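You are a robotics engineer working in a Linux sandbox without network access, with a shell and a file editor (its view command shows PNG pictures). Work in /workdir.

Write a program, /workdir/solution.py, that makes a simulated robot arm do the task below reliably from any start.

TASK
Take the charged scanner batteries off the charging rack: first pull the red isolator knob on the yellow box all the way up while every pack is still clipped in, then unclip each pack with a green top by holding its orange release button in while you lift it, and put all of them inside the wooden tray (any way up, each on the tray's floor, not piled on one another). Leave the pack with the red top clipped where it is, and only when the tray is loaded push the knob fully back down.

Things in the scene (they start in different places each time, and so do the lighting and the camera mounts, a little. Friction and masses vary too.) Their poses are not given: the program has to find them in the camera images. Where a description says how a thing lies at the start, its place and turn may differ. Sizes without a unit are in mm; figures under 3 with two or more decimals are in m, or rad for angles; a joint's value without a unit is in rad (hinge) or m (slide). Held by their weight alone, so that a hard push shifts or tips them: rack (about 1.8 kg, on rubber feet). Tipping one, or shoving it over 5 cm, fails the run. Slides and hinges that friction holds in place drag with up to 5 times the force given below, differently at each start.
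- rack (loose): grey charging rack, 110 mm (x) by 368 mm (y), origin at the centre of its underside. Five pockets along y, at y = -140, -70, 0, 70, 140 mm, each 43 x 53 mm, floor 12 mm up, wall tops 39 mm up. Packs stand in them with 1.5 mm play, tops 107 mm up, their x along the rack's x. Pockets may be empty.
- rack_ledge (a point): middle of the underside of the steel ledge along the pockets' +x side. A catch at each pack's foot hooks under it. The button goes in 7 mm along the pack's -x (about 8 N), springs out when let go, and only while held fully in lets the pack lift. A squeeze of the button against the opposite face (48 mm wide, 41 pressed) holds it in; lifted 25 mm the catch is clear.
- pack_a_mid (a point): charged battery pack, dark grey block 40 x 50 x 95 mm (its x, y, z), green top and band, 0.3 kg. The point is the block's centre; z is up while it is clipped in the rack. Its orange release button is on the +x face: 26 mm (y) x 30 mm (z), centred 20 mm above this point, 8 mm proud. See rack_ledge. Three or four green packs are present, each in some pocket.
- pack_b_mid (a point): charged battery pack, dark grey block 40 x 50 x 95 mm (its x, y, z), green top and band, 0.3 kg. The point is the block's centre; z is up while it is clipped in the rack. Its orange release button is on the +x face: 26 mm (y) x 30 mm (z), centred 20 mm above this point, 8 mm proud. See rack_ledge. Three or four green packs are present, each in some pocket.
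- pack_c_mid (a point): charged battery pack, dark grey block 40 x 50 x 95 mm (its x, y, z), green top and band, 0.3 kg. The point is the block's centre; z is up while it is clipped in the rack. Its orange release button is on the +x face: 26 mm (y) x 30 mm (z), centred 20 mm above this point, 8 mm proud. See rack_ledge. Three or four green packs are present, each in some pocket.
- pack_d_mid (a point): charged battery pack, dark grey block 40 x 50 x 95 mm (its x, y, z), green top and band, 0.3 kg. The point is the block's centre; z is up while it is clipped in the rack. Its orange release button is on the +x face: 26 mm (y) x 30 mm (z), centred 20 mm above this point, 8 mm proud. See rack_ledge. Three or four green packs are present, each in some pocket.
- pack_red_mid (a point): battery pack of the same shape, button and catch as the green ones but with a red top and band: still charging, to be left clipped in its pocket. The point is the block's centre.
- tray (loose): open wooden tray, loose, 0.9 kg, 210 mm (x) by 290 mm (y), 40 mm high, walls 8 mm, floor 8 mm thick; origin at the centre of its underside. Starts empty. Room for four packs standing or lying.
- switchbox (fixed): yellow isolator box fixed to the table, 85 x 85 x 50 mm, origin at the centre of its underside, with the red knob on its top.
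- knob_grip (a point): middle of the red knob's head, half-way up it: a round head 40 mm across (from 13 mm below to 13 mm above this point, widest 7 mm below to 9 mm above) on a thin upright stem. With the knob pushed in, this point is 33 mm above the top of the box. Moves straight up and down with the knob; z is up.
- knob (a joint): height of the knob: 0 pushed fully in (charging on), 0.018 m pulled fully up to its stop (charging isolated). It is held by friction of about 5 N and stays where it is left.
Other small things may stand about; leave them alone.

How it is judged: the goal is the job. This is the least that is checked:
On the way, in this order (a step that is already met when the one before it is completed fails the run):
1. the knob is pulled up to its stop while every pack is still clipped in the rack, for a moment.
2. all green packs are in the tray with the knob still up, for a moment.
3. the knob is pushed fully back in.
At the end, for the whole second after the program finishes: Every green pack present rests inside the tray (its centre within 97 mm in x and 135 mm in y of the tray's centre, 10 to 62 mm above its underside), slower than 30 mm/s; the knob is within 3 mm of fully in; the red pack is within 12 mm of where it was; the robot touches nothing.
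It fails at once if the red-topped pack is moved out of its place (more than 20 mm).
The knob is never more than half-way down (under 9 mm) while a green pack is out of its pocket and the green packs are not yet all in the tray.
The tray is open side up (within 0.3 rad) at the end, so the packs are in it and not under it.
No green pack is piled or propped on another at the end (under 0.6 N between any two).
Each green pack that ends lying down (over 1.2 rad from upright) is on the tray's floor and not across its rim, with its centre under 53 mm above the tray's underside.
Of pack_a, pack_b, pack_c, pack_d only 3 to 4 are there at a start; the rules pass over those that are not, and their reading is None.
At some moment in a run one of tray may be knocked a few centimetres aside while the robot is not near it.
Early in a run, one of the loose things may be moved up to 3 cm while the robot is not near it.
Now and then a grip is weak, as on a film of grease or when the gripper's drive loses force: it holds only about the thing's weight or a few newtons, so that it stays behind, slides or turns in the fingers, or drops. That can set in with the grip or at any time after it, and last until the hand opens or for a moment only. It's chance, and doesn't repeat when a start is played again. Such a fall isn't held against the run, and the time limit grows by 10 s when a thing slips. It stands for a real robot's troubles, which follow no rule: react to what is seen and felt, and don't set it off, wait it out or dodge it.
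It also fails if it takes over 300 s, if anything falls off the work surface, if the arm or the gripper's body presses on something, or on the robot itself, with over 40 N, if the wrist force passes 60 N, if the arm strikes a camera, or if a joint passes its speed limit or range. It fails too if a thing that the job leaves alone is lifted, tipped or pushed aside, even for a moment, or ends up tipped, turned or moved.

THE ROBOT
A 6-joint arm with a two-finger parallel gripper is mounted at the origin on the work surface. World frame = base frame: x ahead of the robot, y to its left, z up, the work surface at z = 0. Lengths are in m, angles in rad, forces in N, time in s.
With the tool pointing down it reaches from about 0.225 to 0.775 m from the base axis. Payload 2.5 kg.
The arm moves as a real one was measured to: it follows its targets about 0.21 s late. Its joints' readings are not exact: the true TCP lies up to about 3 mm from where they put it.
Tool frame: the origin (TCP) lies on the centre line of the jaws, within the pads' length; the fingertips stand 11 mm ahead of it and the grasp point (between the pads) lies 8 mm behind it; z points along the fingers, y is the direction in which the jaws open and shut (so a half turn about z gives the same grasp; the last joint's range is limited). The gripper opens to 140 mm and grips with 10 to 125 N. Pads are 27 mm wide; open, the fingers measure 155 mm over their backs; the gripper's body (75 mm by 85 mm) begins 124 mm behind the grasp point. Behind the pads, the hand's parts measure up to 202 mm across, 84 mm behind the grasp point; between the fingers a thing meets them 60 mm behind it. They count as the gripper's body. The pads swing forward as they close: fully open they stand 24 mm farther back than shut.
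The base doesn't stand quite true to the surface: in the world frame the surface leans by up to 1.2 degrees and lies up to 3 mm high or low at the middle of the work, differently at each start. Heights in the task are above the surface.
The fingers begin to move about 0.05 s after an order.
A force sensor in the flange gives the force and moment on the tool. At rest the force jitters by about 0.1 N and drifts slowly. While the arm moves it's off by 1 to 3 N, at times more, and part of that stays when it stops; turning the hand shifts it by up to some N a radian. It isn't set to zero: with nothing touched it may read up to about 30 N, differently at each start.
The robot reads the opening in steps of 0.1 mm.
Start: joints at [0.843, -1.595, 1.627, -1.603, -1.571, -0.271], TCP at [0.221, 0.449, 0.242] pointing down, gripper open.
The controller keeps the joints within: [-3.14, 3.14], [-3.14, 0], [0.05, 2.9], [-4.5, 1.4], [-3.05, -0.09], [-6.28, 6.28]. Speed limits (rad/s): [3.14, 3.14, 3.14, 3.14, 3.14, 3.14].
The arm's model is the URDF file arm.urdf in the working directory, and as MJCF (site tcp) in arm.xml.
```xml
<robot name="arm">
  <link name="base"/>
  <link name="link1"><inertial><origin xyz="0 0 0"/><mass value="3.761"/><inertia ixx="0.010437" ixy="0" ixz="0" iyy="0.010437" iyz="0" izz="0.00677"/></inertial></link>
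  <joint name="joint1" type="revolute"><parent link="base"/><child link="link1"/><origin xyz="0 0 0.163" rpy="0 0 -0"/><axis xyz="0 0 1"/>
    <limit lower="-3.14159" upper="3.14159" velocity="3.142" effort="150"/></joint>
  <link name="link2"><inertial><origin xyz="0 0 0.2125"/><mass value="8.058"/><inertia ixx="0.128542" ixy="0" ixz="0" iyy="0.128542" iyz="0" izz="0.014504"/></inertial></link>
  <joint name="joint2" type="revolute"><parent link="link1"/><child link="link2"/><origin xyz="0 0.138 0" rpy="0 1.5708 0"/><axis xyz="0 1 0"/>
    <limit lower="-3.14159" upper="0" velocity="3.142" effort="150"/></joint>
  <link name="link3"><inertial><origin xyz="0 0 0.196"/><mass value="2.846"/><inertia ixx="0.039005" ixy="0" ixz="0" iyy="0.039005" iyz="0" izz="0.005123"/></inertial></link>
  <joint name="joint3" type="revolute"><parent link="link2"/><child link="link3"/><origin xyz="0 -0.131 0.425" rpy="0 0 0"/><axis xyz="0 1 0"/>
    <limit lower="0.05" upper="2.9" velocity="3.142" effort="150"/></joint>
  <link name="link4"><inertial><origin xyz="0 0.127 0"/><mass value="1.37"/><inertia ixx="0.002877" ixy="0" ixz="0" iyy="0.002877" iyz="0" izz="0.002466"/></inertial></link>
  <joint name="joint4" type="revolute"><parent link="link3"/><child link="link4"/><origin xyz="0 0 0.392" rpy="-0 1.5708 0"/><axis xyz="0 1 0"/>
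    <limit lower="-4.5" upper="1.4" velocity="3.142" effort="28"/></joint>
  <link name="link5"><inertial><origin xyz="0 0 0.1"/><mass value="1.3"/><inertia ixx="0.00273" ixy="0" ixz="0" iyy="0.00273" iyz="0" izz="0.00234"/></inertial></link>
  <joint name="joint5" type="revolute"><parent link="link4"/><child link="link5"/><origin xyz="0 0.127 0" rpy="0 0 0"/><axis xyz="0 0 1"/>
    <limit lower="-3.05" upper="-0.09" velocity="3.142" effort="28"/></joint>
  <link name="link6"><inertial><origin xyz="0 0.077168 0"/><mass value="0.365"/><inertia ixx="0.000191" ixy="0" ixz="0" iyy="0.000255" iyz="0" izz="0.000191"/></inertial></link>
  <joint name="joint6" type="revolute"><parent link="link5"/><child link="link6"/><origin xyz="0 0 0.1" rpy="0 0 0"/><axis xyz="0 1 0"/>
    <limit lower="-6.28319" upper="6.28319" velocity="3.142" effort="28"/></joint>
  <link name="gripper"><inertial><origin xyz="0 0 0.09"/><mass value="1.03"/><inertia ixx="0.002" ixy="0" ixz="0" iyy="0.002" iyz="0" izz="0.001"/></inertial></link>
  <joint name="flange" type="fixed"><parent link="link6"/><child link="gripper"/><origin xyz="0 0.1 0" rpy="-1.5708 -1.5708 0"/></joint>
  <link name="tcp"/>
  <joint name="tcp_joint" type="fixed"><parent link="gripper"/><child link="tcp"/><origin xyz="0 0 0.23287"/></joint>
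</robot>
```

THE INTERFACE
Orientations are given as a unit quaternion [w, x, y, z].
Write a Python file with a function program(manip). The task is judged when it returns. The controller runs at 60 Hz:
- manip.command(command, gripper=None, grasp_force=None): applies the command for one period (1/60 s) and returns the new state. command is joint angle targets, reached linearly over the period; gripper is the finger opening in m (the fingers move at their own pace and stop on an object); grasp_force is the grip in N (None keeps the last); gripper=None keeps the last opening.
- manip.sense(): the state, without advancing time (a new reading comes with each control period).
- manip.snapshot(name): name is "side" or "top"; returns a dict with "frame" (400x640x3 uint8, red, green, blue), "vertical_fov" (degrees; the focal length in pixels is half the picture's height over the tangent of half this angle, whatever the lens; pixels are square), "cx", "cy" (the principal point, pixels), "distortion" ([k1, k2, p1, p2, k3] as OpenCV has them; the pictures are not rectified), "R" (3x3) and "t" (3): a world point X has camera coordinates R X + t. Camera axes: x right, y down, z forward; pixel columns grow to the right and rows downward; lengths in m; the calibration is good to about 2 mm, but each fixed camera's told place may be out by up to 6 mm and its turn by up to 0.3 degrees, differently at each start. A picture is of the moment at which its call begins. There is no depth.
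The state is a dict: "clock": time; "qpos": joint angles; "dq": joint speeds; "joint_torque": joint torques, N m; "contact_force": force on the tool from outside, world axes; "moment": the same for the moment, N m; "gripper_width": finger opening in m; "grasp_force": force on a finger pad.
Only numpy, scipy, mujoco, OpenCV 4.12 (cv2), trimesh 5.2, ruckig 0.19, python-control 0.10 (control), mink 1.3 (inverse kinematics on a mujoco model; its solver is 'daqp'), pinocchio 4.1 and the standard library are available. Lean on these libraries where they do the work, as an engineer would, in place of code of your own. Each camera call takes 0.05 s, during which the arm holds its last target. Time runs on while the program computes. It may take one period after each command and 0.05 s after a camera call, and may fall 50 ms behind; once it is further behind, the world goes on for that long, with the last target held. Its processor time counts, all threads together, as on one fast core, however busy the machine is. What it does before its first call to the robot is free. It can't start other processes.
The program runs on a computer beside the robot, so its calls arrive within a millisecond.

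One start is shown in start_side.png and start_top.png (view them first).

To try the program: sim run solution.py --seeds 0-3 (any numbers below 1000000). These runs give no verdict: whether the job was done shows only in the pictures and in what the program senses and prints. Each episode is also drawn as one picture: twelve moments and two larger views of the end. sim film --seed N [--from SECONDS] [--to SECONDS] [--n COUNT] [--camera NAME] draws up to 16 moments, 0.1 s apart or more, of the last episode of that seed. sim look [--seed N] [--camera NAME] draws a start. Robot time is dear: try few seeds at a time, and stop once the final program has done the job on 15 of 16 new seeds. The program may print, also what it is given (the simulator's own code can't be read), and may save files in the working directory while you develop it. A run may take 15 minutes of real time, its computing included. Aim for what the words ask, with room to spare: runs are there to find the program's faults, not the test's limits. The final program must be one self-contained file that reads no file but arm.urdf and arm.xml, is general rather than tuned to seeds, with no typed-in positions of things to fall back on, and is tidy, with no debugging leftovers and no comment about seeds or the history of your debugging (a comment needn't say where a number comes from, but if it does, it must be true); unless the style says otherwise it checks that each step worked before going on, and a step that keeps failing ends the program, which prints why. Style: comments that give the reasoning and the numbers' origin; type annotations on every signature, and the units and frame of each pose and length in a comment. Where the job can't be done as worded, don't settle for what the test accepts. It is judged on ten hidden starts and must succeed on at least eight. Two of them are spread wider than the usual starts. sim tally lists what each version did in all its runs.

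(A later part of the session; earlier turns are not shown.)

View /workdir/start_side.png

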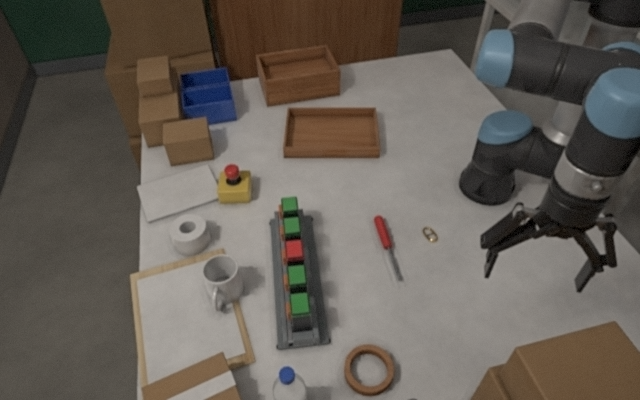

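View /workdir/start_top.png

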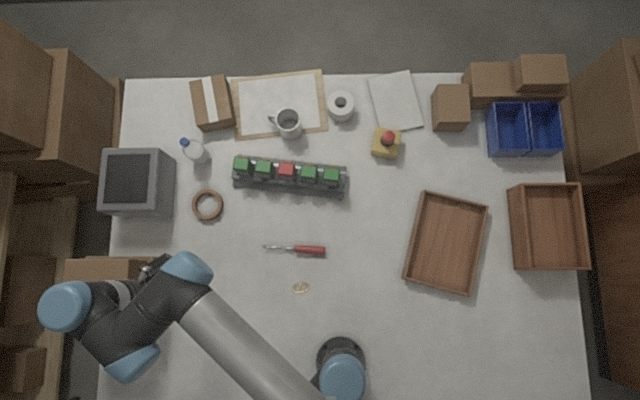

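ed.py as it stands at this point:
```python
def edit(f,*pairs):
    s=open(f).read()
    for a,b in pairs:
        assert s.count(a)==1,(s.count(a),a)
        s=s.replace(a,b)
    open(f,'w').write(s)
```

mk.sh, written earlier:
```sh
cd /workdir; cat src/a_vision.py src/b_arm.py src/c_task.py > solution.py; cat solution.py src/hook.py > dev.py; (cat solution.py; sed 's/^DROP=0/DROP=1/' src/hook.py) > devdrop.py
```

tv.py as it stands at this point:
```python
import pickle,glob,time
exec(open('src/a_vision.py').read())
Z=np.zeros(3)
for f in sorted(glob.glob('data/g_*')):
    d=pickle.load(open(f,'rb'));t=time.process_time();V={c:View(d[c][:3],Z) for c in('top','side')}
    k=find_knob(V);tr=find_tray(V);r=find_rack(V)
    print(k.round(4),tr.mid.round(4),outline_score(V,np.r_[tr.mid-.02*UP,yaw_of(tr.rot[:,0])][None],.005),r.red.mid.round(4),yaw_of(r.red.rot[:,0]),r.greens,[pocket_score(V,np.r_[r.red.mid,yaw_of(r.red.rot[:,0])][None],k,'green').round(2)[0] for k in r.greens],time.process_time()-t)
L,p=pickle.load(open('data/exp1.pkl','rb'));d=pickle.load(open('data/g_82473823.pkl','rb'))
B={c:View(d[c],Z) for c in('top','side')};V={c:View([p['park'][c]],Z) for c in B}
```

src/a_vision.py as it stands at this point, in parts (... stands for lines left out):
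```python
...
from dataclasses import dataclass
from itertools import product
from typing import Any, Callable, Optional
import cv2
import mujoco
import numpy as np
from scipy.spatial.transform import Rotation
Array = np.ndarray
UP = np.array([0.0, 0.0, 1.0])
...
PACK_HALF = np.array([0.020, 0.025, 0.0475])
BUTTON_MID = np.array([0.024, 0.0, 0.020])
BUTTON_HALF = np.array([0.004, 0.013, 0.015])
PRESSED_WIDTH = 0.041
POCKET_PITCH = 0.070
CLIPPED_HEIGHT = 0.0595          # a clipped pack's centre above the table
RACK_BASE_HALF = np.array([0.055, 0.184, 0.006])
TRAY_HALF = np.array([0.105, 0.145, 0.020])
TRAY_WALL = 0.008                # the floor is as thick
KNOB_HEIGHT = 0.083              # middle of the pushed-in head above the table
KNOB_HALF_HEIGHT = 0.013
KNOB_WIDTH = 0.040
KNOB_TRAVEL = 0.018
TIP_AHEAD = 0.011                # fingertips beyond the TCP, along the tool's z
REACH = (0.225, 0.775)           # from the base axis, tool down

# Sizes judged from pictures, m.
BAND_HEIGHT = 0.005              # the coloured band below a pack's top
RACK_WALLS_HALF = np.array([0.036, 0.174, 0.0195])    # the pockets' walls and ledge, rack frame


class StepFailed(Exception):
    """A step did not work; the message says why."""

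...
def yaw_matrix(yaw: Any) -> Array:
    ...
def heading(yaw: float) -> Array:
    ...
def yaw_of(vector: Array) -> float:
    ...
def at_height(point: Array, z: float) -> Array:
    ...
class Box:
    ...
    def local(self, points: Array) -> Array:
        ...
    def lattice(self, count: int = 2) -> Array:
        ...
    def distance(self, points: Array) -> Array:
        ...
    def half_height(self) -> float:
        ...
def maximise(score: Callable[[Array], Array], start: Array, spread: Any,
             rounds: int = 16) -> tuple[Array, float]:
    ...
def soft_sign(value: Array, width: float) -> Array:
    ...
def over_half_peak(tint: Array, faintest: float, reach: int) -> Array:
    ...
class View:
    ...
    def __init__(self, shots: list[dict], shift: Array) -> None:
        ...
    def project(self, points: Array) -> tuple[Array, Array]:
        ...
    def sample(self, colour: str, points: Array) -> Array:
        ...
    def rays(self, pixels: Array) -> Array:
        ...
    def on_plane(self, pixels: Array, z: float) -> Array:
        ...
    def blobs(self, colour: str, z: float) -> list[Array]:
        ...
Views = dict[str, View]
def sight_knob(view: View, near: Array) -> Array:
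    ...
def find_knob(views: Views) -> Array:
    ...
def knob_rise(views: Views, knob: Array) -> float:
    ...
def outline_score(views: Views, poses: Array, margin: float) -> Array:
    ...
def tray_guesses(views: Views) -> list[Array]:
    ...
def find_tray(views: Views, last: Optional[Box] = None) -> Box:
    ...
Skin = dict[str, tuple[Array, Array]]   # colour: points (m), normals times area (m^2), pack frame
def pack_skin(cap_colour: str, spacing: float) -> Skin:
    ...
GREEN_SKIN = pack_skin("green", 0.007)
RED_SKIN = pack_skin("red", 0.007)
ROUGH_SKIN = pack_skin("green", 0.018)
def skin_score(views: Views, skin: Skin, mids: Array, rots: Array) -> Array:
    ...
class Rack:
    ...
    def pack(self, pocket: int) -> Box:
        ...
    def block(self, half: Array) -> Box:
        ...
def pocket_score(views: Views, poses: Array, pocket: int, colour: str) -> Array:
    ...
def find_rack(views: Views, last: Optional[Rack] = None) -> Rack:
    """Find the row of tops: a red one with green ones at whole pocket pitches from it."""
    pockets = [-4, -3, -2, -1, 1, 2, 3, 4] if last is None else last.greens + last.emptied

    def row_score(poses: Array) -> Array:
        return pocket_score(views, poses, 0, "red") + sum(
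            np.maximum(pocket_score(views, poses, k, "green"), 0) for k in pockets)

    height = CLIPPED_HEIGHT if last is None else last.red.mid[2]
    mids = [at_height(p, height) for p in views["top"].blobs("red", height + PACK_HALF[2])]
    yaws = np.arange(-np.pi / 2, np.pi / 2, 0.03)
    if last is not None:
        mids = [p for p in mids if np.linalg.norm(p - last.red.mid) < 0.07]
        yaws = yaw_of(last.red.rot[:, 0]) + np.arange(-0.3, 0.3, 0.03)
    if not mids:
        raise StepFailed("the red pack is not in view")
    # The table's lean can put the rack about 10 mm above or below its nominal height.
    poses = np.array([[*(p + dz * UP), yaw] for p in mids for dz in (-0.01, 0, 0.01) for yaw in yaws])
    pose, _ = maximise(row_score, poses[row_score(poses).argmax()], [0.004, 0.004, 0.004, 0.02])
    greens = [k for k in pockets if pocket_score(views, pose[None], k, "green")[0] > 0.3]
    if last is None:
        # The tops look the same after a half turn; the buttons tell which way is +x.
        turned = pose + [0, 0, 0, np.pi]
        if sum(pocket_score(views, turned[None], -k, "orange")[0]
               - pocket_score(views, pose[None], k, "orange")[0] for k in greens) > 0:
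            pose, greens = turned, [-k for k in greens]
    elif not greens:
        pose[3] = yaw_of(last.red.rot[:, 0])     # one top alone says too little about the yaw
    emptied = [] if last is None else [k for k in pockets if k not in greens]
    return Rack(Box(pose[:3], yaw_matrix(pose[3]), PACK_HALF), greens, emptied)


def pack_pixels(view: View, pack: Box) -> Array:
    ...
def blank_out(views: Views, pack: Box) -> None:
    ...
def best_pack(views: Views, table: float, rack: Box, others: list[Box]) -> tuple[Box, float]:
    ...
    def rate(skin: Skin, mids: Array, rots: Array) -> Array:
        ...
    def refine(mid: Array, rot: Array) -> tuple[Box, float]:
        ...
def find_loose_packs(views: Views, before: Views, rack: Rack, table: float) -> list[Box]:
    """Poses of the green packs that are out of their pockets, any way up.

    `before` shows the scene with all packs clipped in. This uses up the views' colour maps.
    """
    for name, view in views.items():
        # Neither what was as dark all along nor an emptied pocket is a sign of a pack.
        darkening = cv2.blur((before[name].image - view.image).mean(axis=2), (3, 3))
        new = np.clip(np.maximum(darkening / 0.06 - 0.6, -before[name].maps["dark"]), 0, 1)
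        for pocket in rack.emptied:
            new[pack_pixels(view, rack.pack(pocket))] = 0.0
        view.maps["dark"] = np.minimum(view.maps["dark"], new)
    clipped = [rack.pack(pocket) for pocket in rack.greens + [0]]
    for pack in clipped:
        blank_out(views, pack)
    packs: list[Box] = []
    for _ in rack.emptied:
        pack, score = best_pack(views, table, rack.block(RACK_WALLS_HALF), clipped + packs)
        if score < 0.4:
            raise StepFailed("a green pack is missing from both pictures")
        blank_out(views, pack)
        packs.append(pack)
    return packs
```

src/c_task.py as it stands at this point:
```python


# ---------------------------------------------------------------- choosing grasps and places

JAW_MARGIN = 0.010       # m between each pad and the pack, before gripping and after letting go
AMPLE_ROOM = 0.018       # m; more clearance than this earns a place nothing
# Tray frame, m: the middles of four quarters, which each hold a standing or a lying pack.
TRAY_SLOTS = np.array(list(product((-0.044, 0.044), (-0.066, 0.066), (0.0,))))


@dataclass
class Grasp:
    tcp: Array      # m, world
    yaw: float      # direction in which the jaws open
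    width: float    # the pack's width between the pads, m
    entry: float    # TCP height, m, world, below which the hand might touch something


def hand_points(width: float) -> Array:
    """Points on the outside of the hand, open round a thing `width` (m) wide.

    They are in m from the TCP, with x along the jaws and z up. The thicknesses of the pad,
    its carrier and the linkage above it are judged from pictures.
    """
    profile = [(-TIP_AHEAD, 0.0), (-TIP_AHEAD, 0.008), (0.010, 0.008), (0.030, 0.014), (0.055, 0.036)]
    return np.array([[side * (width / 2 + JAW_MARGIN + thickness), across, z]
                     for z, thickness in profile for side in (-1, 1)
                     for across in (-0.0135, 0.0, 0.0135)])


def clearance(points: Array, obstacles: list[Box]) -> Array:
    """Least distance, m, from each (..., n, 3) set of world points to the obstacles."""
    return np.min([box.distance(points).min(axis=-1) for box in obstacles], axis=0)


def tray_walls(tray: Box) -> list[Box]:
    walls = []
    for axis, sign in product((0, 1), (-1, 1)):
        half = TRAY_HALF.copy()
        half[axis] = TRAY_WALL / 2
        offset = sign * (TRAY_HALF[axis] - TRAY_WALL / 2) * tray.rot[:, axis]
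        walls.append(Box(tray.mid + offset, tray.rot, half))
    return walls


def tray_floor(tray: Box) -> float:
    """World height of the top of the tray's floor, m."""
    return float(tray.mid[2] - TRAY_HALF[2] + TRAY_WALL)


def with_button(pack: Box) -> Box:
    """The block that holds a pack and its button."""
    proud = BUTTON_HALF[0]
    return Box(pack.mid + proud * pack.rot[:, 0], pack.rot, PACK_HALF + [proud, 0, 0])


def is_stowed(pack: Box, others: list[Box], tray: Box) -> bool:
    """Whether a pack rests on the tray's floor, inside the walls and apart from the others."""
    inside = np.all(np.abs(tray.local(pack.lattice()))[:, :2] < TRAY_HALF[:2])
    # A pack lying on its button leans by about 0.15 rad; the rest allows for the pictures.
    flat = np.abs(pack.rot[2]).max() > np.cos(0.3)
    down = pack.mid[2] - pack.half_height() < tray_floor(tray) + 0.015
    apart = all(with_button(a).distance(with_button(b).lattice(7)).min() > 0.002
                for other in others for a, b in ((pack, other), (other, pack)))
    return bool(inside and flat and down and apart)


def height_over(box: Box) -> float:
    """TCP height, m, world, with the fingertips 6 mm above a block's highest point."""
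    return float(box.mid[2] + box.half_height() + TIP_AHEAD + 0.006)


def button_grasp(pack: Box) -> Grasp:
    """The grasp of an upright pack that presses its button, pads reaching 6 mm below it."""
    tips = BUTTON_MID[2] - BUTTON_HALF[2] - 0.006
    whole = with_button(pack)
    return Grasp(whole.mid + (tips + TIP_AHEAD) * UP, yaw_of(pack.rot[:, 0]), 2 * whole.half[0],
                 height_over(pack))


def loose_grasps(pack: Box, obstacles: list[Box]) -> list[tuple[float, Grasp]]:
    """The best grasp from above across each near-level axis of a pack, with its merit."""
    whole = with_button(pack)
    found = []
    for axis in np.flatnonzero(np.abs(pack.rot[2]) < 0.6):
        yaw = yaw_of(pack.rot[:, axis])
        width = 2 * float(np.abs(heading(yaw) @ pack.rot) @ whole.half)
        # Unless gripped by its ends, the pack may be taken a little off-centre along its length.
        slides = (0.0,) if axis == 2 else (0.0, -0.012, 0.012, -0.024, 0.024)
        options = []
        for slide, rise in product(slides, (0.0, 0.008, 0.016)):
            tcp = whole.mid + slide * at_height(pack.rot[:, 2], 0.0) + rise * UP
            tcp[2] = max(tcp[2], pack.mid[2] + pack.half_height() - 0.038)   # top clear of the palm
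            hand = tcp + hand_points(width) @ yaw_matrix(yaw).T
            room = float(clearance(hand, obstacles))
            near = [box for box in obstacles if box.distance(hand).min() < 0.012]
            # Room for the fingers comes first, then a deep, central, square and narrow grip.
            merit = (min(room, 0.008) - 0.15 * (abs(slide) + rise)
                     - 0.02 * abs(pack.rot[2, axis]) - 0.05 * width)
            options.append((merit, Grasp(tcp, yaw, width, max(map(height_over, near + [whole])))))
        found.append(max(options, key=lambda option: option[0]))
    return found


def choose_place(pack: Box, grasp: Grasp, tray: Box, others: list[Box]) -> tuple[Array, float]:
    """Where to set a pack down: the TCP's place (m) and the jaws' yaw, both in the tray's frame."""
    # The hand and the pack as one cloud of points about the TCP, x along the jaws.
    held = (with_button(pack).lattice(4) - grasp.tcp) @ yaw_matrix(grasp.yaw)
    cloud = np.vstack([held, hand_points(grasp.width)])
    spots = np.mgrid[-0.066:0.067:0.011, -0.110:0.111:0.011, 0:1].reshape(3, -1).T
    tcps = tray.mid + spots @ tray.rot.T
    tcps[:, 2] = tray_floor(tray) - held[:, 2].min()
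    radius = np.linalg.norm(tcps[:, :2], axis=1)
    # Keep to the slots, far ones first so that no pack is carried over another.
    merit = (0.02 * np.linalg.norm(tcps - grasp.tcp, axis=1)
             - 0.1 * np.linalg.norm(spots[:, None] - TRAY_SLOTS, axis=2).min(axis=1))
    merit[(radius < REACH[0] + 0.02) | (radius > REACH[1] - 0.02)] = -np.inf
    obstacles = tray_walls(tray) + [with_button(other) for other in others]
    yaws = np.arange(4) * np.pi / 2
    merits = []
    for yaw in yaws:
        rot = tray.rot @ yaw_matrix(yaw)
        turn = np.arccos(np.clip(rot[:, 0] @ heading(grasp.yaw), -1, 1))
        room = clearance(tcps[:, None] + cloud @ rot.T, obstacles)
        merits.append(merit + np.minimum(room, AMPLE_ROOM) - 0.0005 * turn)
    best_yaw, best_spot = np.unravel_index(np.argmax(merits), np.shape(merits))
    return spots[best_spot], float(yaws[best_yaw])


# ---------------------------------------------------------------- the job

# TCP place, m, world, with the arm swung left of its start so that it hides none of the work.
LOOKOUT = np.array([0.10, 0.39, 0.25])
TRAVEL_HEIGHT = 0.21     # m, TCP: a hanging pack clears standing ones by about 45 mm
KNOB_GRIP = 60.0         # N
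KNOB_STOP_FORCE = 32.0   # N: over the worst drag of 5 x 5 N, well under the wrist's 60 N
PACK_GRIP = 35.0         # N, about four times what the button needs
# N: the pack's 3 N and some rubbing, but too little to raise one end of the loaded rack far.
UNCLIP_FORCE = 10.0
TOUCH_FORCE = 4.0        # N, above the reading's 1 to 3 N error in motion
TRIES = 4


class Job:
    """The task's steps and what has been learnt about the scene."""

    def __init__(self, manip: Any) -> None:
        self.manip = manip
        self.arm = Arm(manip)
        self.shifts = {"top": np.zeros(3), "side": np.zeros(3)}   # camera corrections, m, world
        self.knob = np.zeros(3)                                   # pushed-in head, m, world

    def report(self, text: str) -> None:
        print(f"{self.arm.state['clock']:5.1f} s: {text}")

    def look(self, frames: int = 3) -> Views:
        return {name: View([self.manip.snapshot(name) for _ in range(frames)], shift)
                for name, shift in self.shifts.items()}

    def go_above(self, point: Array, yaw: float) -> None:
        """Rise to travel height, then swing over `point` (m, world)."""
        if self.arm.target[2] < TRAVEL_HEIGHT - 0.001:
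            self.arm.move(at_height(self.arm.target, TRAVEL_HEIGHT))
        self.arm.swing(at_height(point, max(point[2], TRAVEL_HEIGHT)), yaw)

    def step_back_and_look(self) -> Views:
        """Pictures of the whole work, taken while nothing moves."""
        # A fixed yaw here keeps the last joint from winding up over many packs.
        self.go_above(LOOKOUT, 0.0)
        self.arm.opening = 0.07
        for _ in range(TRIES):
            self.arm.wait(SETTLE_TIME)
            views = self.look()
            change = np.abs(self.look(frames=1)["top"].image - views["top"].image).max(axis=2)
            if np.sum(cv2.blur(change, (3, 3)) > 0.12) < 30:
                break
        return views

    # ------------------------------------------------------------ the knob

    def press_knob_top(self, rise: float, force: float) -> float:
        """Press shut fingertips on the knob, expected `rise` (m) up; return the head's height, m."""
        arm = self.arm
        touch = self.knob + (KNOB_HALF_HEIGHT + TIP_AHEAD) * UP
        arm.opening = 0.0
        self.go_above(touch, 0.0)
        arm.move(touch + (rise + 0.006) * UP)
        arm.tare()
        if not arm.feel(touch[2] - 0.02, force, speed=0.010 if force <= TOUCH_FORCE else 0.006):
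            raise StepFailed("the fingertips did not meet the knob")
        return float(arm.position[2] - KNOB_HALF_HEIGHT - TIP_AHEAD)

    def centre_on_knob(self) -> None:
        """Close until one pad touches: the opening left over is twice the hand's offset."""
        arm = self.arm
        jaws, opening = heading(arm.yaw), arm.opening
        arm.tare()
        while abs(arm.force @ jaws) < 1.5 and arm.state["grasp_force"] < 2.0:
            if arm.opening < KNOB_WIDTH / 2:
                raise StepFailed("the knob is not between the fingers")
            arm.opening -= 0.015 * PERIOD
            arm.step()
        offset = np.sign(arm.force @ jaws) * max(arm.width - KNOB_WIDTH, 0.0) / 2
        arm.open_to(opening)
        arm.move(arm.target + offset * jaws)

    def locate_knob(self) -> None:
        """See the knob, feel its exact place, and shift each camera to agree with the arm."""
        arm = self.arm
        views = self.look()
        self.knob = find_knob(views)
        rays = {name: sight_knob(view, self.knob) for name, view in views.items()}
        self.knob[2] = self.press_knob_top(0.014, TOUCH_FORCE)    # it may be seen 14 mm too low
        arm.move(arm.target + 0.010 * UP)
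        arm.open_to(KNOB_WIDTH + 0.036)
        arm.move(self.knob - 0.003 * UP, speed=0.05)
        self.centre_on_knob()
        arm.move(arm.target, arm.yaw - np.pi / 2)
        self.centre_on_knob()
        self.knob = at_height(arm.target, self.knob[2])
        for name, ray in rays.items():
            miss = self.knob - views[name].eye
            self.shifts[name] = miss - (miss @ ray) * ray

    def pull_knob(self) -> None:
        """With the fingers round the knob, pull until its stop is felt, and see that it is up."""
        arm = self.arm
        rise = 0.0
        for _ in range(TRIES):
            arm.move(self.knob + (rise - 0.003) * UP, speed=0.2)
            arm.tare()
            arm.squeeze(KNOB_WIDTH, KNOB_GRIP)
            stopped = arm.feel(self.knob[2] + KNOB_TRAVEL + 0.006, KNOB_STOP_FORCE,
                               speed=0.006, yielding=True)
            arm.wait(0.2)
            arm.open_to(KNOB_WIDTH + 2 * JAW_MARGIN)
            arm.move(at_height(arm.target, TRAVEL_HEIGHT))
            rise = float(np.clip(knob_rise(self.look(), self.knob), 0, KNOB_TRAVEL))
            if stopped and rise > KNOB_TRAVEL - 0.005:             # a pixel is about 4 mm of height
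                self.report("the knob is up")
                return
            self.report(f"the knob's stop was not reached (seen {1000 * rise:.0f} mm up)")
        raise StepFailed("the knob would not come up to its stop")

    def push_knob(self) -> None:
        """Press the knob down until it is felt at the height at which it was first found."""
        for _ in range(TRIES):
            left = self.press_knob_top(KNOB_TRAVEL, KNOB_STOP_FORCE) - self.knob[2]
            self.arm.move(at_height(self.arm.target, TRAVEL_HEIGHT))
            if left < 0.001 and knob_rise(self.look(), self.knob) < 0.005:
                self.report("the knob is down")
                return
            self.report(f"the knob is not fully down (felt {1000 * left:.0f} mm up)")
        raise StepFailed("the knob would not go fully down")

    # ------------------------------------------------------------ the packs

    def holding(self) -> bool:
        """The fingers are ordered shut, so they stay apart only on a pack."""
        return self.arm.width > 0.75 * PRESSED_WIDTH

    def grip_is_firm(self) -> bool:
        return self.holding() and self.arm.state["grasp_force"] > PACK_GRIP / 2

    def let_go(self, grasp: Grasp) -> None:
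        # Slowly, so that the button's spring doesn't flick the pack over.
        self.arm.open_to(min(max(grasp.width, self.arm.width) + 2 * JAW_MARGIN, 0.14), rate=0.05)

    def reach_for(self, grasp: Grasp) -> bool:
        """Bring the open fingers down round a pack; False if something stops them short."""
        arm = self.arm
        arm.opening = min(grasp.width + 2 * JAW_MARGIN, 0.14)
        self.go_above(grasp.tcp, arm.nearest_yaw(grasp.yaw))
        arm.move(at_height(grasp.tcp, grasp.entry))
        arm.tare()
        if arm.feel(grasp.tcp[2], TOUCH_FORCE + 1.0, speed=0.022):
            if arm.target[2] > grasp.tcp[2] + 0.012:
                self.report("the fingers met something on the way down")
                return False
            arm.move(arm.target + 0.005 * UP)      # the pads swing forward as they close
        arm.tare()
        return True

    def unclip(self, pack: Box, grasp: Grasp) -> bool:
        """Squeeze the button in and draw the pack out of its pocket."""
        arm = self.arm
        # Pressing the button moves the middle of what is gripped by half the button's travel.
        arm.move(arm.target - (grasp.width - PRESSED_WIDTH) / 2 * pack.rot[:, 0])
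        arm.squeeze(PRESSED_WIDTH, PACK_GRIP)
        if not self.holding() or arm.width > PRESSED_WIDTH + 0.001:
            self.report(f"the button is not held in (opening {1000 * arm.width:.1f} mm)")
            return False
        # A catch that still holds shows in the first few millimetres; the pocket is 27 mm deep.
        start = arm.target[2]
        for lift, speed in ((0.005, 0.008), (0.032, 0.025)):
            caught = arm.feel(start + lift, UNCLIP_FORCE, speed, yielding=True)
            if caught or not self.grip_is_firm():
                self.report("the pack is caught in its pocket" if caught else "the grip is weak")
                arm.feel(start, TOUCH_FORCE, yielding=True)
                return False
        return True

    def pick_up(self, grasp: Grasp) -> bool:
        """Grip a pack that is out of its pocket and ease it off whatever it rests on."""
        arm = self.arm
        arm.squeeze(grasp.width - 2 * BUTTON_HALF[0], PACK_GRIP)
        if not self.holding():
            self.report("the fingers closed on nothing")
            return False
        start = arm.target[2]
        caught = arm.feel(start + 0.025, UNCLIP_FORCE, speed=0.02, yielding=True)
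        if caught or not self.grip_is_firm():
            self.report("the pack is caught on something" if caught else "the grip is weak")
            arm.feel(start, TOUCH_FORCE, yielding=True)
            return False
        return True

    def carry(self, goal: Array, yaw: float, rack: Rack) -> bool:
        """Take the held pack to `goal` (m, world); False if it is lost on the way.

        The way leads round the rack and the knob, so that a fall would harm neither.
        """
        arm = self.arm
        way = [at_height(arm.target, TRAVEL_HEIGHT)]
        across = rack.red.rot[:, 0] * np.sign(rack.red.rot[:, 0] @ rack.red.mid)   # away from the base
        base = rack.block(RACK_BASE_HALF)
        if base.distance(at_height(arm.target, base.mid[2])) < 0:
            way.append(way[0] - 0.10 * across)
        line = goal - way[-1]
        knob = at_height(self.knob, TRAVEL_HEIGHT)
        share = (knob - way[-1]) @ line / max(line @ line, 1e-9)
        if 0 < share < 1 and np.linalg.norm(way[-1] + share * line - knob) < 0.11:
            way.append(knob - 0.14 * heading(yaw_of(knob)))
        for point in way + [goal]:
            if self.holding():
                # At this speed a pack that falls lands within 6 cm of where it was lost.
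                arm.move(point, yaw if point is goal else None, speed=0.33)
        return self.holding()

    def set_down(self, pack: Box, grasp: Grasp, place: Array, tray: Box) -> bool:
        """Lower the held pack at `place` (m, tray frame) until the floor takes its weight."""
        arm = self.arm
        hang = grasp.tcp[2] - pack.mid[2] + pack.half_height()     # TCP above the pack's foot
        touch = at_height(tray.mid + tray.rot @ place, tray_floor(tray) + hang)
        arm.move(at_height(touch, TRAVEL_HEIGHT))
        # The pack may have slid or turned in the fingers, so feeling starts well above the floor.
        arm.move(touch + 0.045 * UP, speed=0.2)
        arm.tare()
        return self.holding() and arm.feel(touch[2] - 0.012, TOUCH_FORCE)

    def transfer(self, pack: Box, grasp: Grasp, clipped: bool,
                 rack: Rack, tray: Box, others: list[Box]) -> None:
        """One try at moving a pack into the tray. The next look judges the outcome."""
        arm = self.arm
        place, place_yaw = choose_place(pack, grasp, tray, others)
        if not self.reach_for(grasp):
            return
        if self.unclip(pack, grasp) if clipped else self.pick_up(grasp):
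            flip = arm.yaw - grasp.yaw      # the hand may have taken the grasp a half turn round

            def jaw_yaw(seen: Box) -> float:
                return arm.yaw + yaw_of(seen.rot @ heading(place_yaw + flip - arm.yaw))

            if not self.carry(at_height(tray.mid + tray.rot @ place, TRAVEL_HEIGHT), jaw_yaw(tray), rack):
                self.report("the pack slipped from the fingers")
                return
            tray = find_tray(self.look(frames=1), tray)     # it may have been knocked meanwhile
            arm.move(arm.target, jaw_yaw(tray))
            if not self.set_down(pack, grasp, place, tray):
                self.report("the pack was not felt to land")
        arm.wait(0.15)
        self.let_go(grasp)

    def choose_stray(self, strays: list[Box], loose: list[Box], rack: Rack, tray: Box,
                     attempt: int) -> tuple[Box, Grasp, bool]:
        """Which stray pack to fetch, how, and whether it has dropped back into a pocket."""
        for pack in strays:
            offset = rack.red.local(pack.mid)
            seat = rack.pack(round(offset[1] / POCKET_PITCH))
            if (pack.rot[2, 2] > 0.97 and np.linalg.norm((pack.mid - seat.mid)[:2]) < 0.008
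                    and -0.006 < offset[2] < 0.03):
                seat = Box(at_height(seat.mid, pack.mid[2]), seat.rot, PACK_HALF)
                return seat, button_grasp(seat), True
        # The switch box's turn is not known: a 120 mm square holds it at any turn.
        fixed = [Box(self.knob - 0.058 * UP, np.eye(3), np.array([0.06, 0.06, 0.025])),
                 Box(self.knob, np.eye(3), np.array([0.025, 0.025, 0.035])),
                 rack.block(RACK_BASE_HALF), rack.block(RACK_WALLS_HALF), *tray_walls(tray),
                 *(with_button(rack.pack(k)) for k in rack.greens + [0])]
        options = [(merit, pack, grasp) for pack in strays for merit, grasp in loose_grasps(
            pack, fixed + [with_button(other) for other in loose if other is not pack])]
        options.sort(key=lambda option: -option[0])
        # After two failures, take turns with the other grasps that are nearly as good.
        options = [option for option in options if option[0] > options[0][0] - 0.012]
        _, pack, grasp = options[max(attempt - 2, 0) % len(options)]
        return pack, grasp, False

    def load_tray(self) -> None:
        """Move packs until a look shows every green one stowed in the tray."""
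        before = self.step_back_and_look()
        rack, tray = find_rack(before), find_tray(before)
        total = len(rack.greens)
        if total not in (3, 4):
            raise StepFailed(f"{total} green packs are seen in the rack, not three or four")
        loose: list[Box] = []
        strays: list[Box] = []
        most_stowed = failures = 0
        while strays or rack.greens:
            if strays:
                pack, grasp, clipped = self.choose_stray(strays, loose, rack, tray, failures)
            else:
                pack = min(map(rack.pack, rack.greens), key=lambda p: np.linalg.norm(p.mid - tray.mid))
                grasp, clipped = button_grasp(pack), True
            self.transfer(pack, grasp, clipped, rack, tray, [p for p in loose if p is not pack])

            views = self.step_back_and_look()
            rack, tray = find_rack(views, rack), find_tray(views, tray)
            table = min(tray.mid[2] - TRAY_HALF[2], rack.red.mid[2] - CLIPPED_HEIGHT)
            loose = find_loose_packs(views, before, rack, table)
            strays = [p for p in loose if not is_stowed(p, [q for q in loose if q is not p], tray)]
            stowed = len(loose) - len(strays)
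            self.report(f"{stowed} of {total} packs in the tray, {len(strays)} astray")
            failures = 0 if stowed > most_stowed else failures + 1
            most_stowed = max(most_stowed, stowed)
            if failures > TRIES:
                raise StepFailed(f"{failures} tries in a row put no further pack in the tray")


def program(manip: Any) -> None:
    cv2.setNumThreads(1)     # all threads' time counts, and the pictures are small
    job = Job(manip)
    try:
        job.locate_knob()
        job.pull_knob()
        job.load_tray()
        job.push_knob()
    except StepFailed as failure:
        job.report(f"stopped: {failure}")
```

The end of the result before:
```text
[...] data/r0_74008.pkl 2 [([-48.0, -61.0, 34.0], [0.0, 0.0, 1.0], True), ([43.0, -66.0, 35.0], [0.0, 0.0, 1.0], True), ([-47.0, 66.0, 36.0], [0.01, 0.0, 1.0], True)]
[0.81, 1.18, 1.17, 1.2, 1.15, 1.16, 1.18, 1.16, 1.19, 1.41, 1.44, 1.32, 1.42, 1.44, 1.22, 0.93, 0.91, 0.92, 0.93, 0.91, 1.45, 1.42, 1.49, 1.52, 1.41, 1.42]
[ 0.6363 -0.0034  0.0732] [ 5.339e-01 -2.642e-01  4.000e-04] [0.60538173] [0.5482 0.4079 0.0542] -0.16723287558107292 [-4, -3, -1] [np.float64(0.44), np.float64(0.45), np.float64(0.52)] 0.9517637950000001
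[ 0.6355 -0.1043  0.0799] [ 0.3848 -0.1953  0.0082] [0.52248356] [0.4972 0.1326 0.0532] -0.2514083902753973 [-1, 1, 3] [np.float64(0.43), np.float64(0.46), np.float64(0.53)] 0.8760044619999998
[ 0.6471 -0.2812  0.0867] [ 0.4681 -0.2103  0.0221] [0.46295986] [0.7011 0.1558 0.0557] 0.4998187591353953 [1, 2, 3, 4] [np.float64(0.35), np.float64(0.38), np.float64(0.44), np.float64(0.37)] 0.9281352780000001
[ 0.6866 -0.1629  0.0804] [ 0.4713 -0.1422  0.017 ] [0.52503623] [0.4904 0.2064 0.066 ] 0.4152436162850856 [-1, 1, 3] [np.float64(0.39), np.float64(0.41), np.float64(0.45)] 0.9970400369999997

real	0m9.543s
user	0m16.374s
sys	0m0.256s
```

```bash
cd /workdir; python3 - <<'E'
from ed import edit
edit('src/a_vision.py',
('''np.maximum(pocket_score(views, poses, k, "green"), 0) for''','''np.maximum(pocket_score(views, poses, k, "green"), -0.8) for'''),
('''    greens = [k for k in pockets if pocket_score(views, pose[None], k, "green")[0] > 0.3]''','''    # A pack's top scores about 0.4 and an empty pocket about -1.
    greens = [k for k in pockets if pocket_score(views, pose[None], k, "green")[0] > -0.1]'''),
('BAND_HEIGHT = 0.005','BAND_HEIGHT = 0.004'),('if score < 0.4:','if score < 0.1:'))
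edit('src/c_task.py',('.min() > 0.002','.min() > 0.004'))
E
sh mk.sh; time sim run devdrop.py --seeds 4-7; OMP_NUM_THREADS=1 python3 ov.py odd data/r1_*
```

View /workdir/z1.png

```text
seed 4: stopped at 78.83 s: the force at the wrist passed 60 N (78.83 s, 1.03 s of it while the program computed)
  peaks (forces smoothed over 0.04 s; joint_speed as a share of its limit): {'wrist_N': 72.31, 'joint_speed': 0.43}
  printed:
     24.9 s: the knob is up
     55.5 s: 1 of 3 packs in the tray, 0 astray
     66.5 s:   TEST DROP in 0.6
     70.9 s: the pack slipped from the fingers
     74.8 s: 1 of 3 packs in the tray, 1 astray
    key 613 shifts {'top': array([ 4., -0.,  1.]), 'side': array([ 1.,  1., -1.])}
seed 5: ran (107.26 s, 1.77 s of it while the program computed)
  peaks (forces smoothed over 0.04 s; joint_speed as a share of its limit): {'wrist_N': 36.78, 'joint_speed': 0.59}
  printed:
     23.9 s: the knob is up
     42.0 s:   tray moved [-0. -5. -2.]
     52.4 s: 1 of 3 packs in the tray, 0 astray
     77.3 s: 2 of 3 packs in the tray, 0 astray
     87.9 s:   TEST DROP in 3.1
     91.7 s: the pack slipped from the fingers
     95.2 s: 3 of 3 packs in the tray, 0 astray
    105.7 s: the knob is down
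    key 76064 shifts {'top': array([1., 2., 0.]), 'side': array([-1., -2.,  2.])}
seed 6: ran (132.1 s, 3.17 s of it while the program computed)
  peaks (forces smoothed over 0.04 s; joint_speed as a share of its limit): {'wrist_N': 34.43, 'joint_speed': 0.51}
  printed:
     24.5 s: the knob is up
     39.8 s:   TEST DROP in 5.1
     51.1 s: 1 of 4 packs in the tray, 0 astray
     62.5 s:   TEST DROP in 2.0
     66.6 s: the pack slipped from the fingers
     70.5 s: 1 of 4 packs in the tray, 1 astray
     79.7 s: the fingers closed on nothing
     85.2 s: 1 of 4 packs in the tray, 1 astray
     94.4 s: the fingers closed on nothing
    100.0 s: 1 of 4 packs in the tray, 1 astray
    109.3 s: the fingers closed on nothing
    115.2 s: 1 of 4 packs in the tray, 1 astray
    124.4 s: the fingers closed on nothing
    129.9 s: 1 of 4 packs in the tray, 1 astray
    129.9 s: stopped: 5 tries in a row put no further pack in the tray
    key 15464 shifts {'top': array([1., 2., 0.]), 'side': array([ 0., -2.,  2.])}
seed 7: ran (170.52 s, 3.98 s of it while the program computed)
  peaks (forces smoothed over 0.04 s; joint_speed as a share of its limit): {'wrist_N': 35.57, 'joint_speed': 0.72}
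  printed:
     24.0 s: the knob is up
     52.2 s: 1 of 4 packs in the tray, 0 astray
     62.8 s:   TEST DROP in 1.5
     66.2 s: the pack slipped from the fingers
     69.5 s: 1 of 4 packs in the tray, 1 astray
     79.0 s:   TEST DROP in 1.8
     82.1 s: the pack slipped from the fingers
     85.3 s: 1 of 4 packs in the tray, 1 astray
     98.2 s:   tray moved [-0.  2.  5.]
    108.0 s: 2 of 4 packs in the tray, 0 astray
    132.7 s: 3 of 4 packs in the tray, 0 astray
    147.6 s:   tray score 0.32
    157.7 s: 4 of 4 packs in the tray, 0 astray
    168.9 s: the knob is down
    key 7343 shifts {'top': array([-1.,  2., -1.]), 'side': array([-2., -2.,  2.])}
seed 4 drawn, picture: /workdir/pics/film_13_4.png
seed 5 drawn, picture: /workdir/pics/film_13_5.png
seed 6 drawn, picture: /workdir/pics/film_13_6.png
seed 7 drawn, picture: /workdir/pics/film_13_7.png
4 run
data/r1_15464.pkl 1 [([358.0, -174.0, 24.0], [0.19, 0.41, -0.89], False)]
data/r1_15464.pkl 2 [([358.0, -173.0, 24.0], [0.19, 0.41, -0.89], False)]
data/r1_15464.pkl 3 [([357.0, -174.0, 23.0], [0.19, 0.41, -0.89], False)]
data/r1_15464.pkl 4 [([357.0, -173.0, 24.0], [0.19, 0.43, -0.89], False)]
data/r1_15464.pkl 5 [([358.0, -174.0, 23.0], [0.19, 0.41, -0.89], False)]
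data/r1_613.pkl 1 [([512.0, 66.0, 2.0], [-1.0, -0.0, -0.0], False)]
data/r1_7343.pkl 1 [([290.0, 141.0, 15.0], [0.0, -1.0, 0.0], False)]
data/r1_7343.pkl 2 [([155.0, -134.0, 34.0], [0.01, -0.06, -1.0], False)]
data/r1_7343.pkl 3 [([49.0, 65.0, 46.0], [-0.0, 0.0, -1.0], True)]
data/r1_7343.pkl 4 [([49.0, 65.0, 45.0], [-0.0, 0.0, -1.0], True)]
data/r1_7343.pkl 5 [([49.0, 64.0, 43.0], [0.0, -0.0, -1.0], True)]
data/r1_76064.pkl 2 [([-23.0, -24.0, 21.0], [0.0, 1.0, -0.0], True)]
[]

real	4m29.083s
user	0m0.043s
sys	0m0.010s
```

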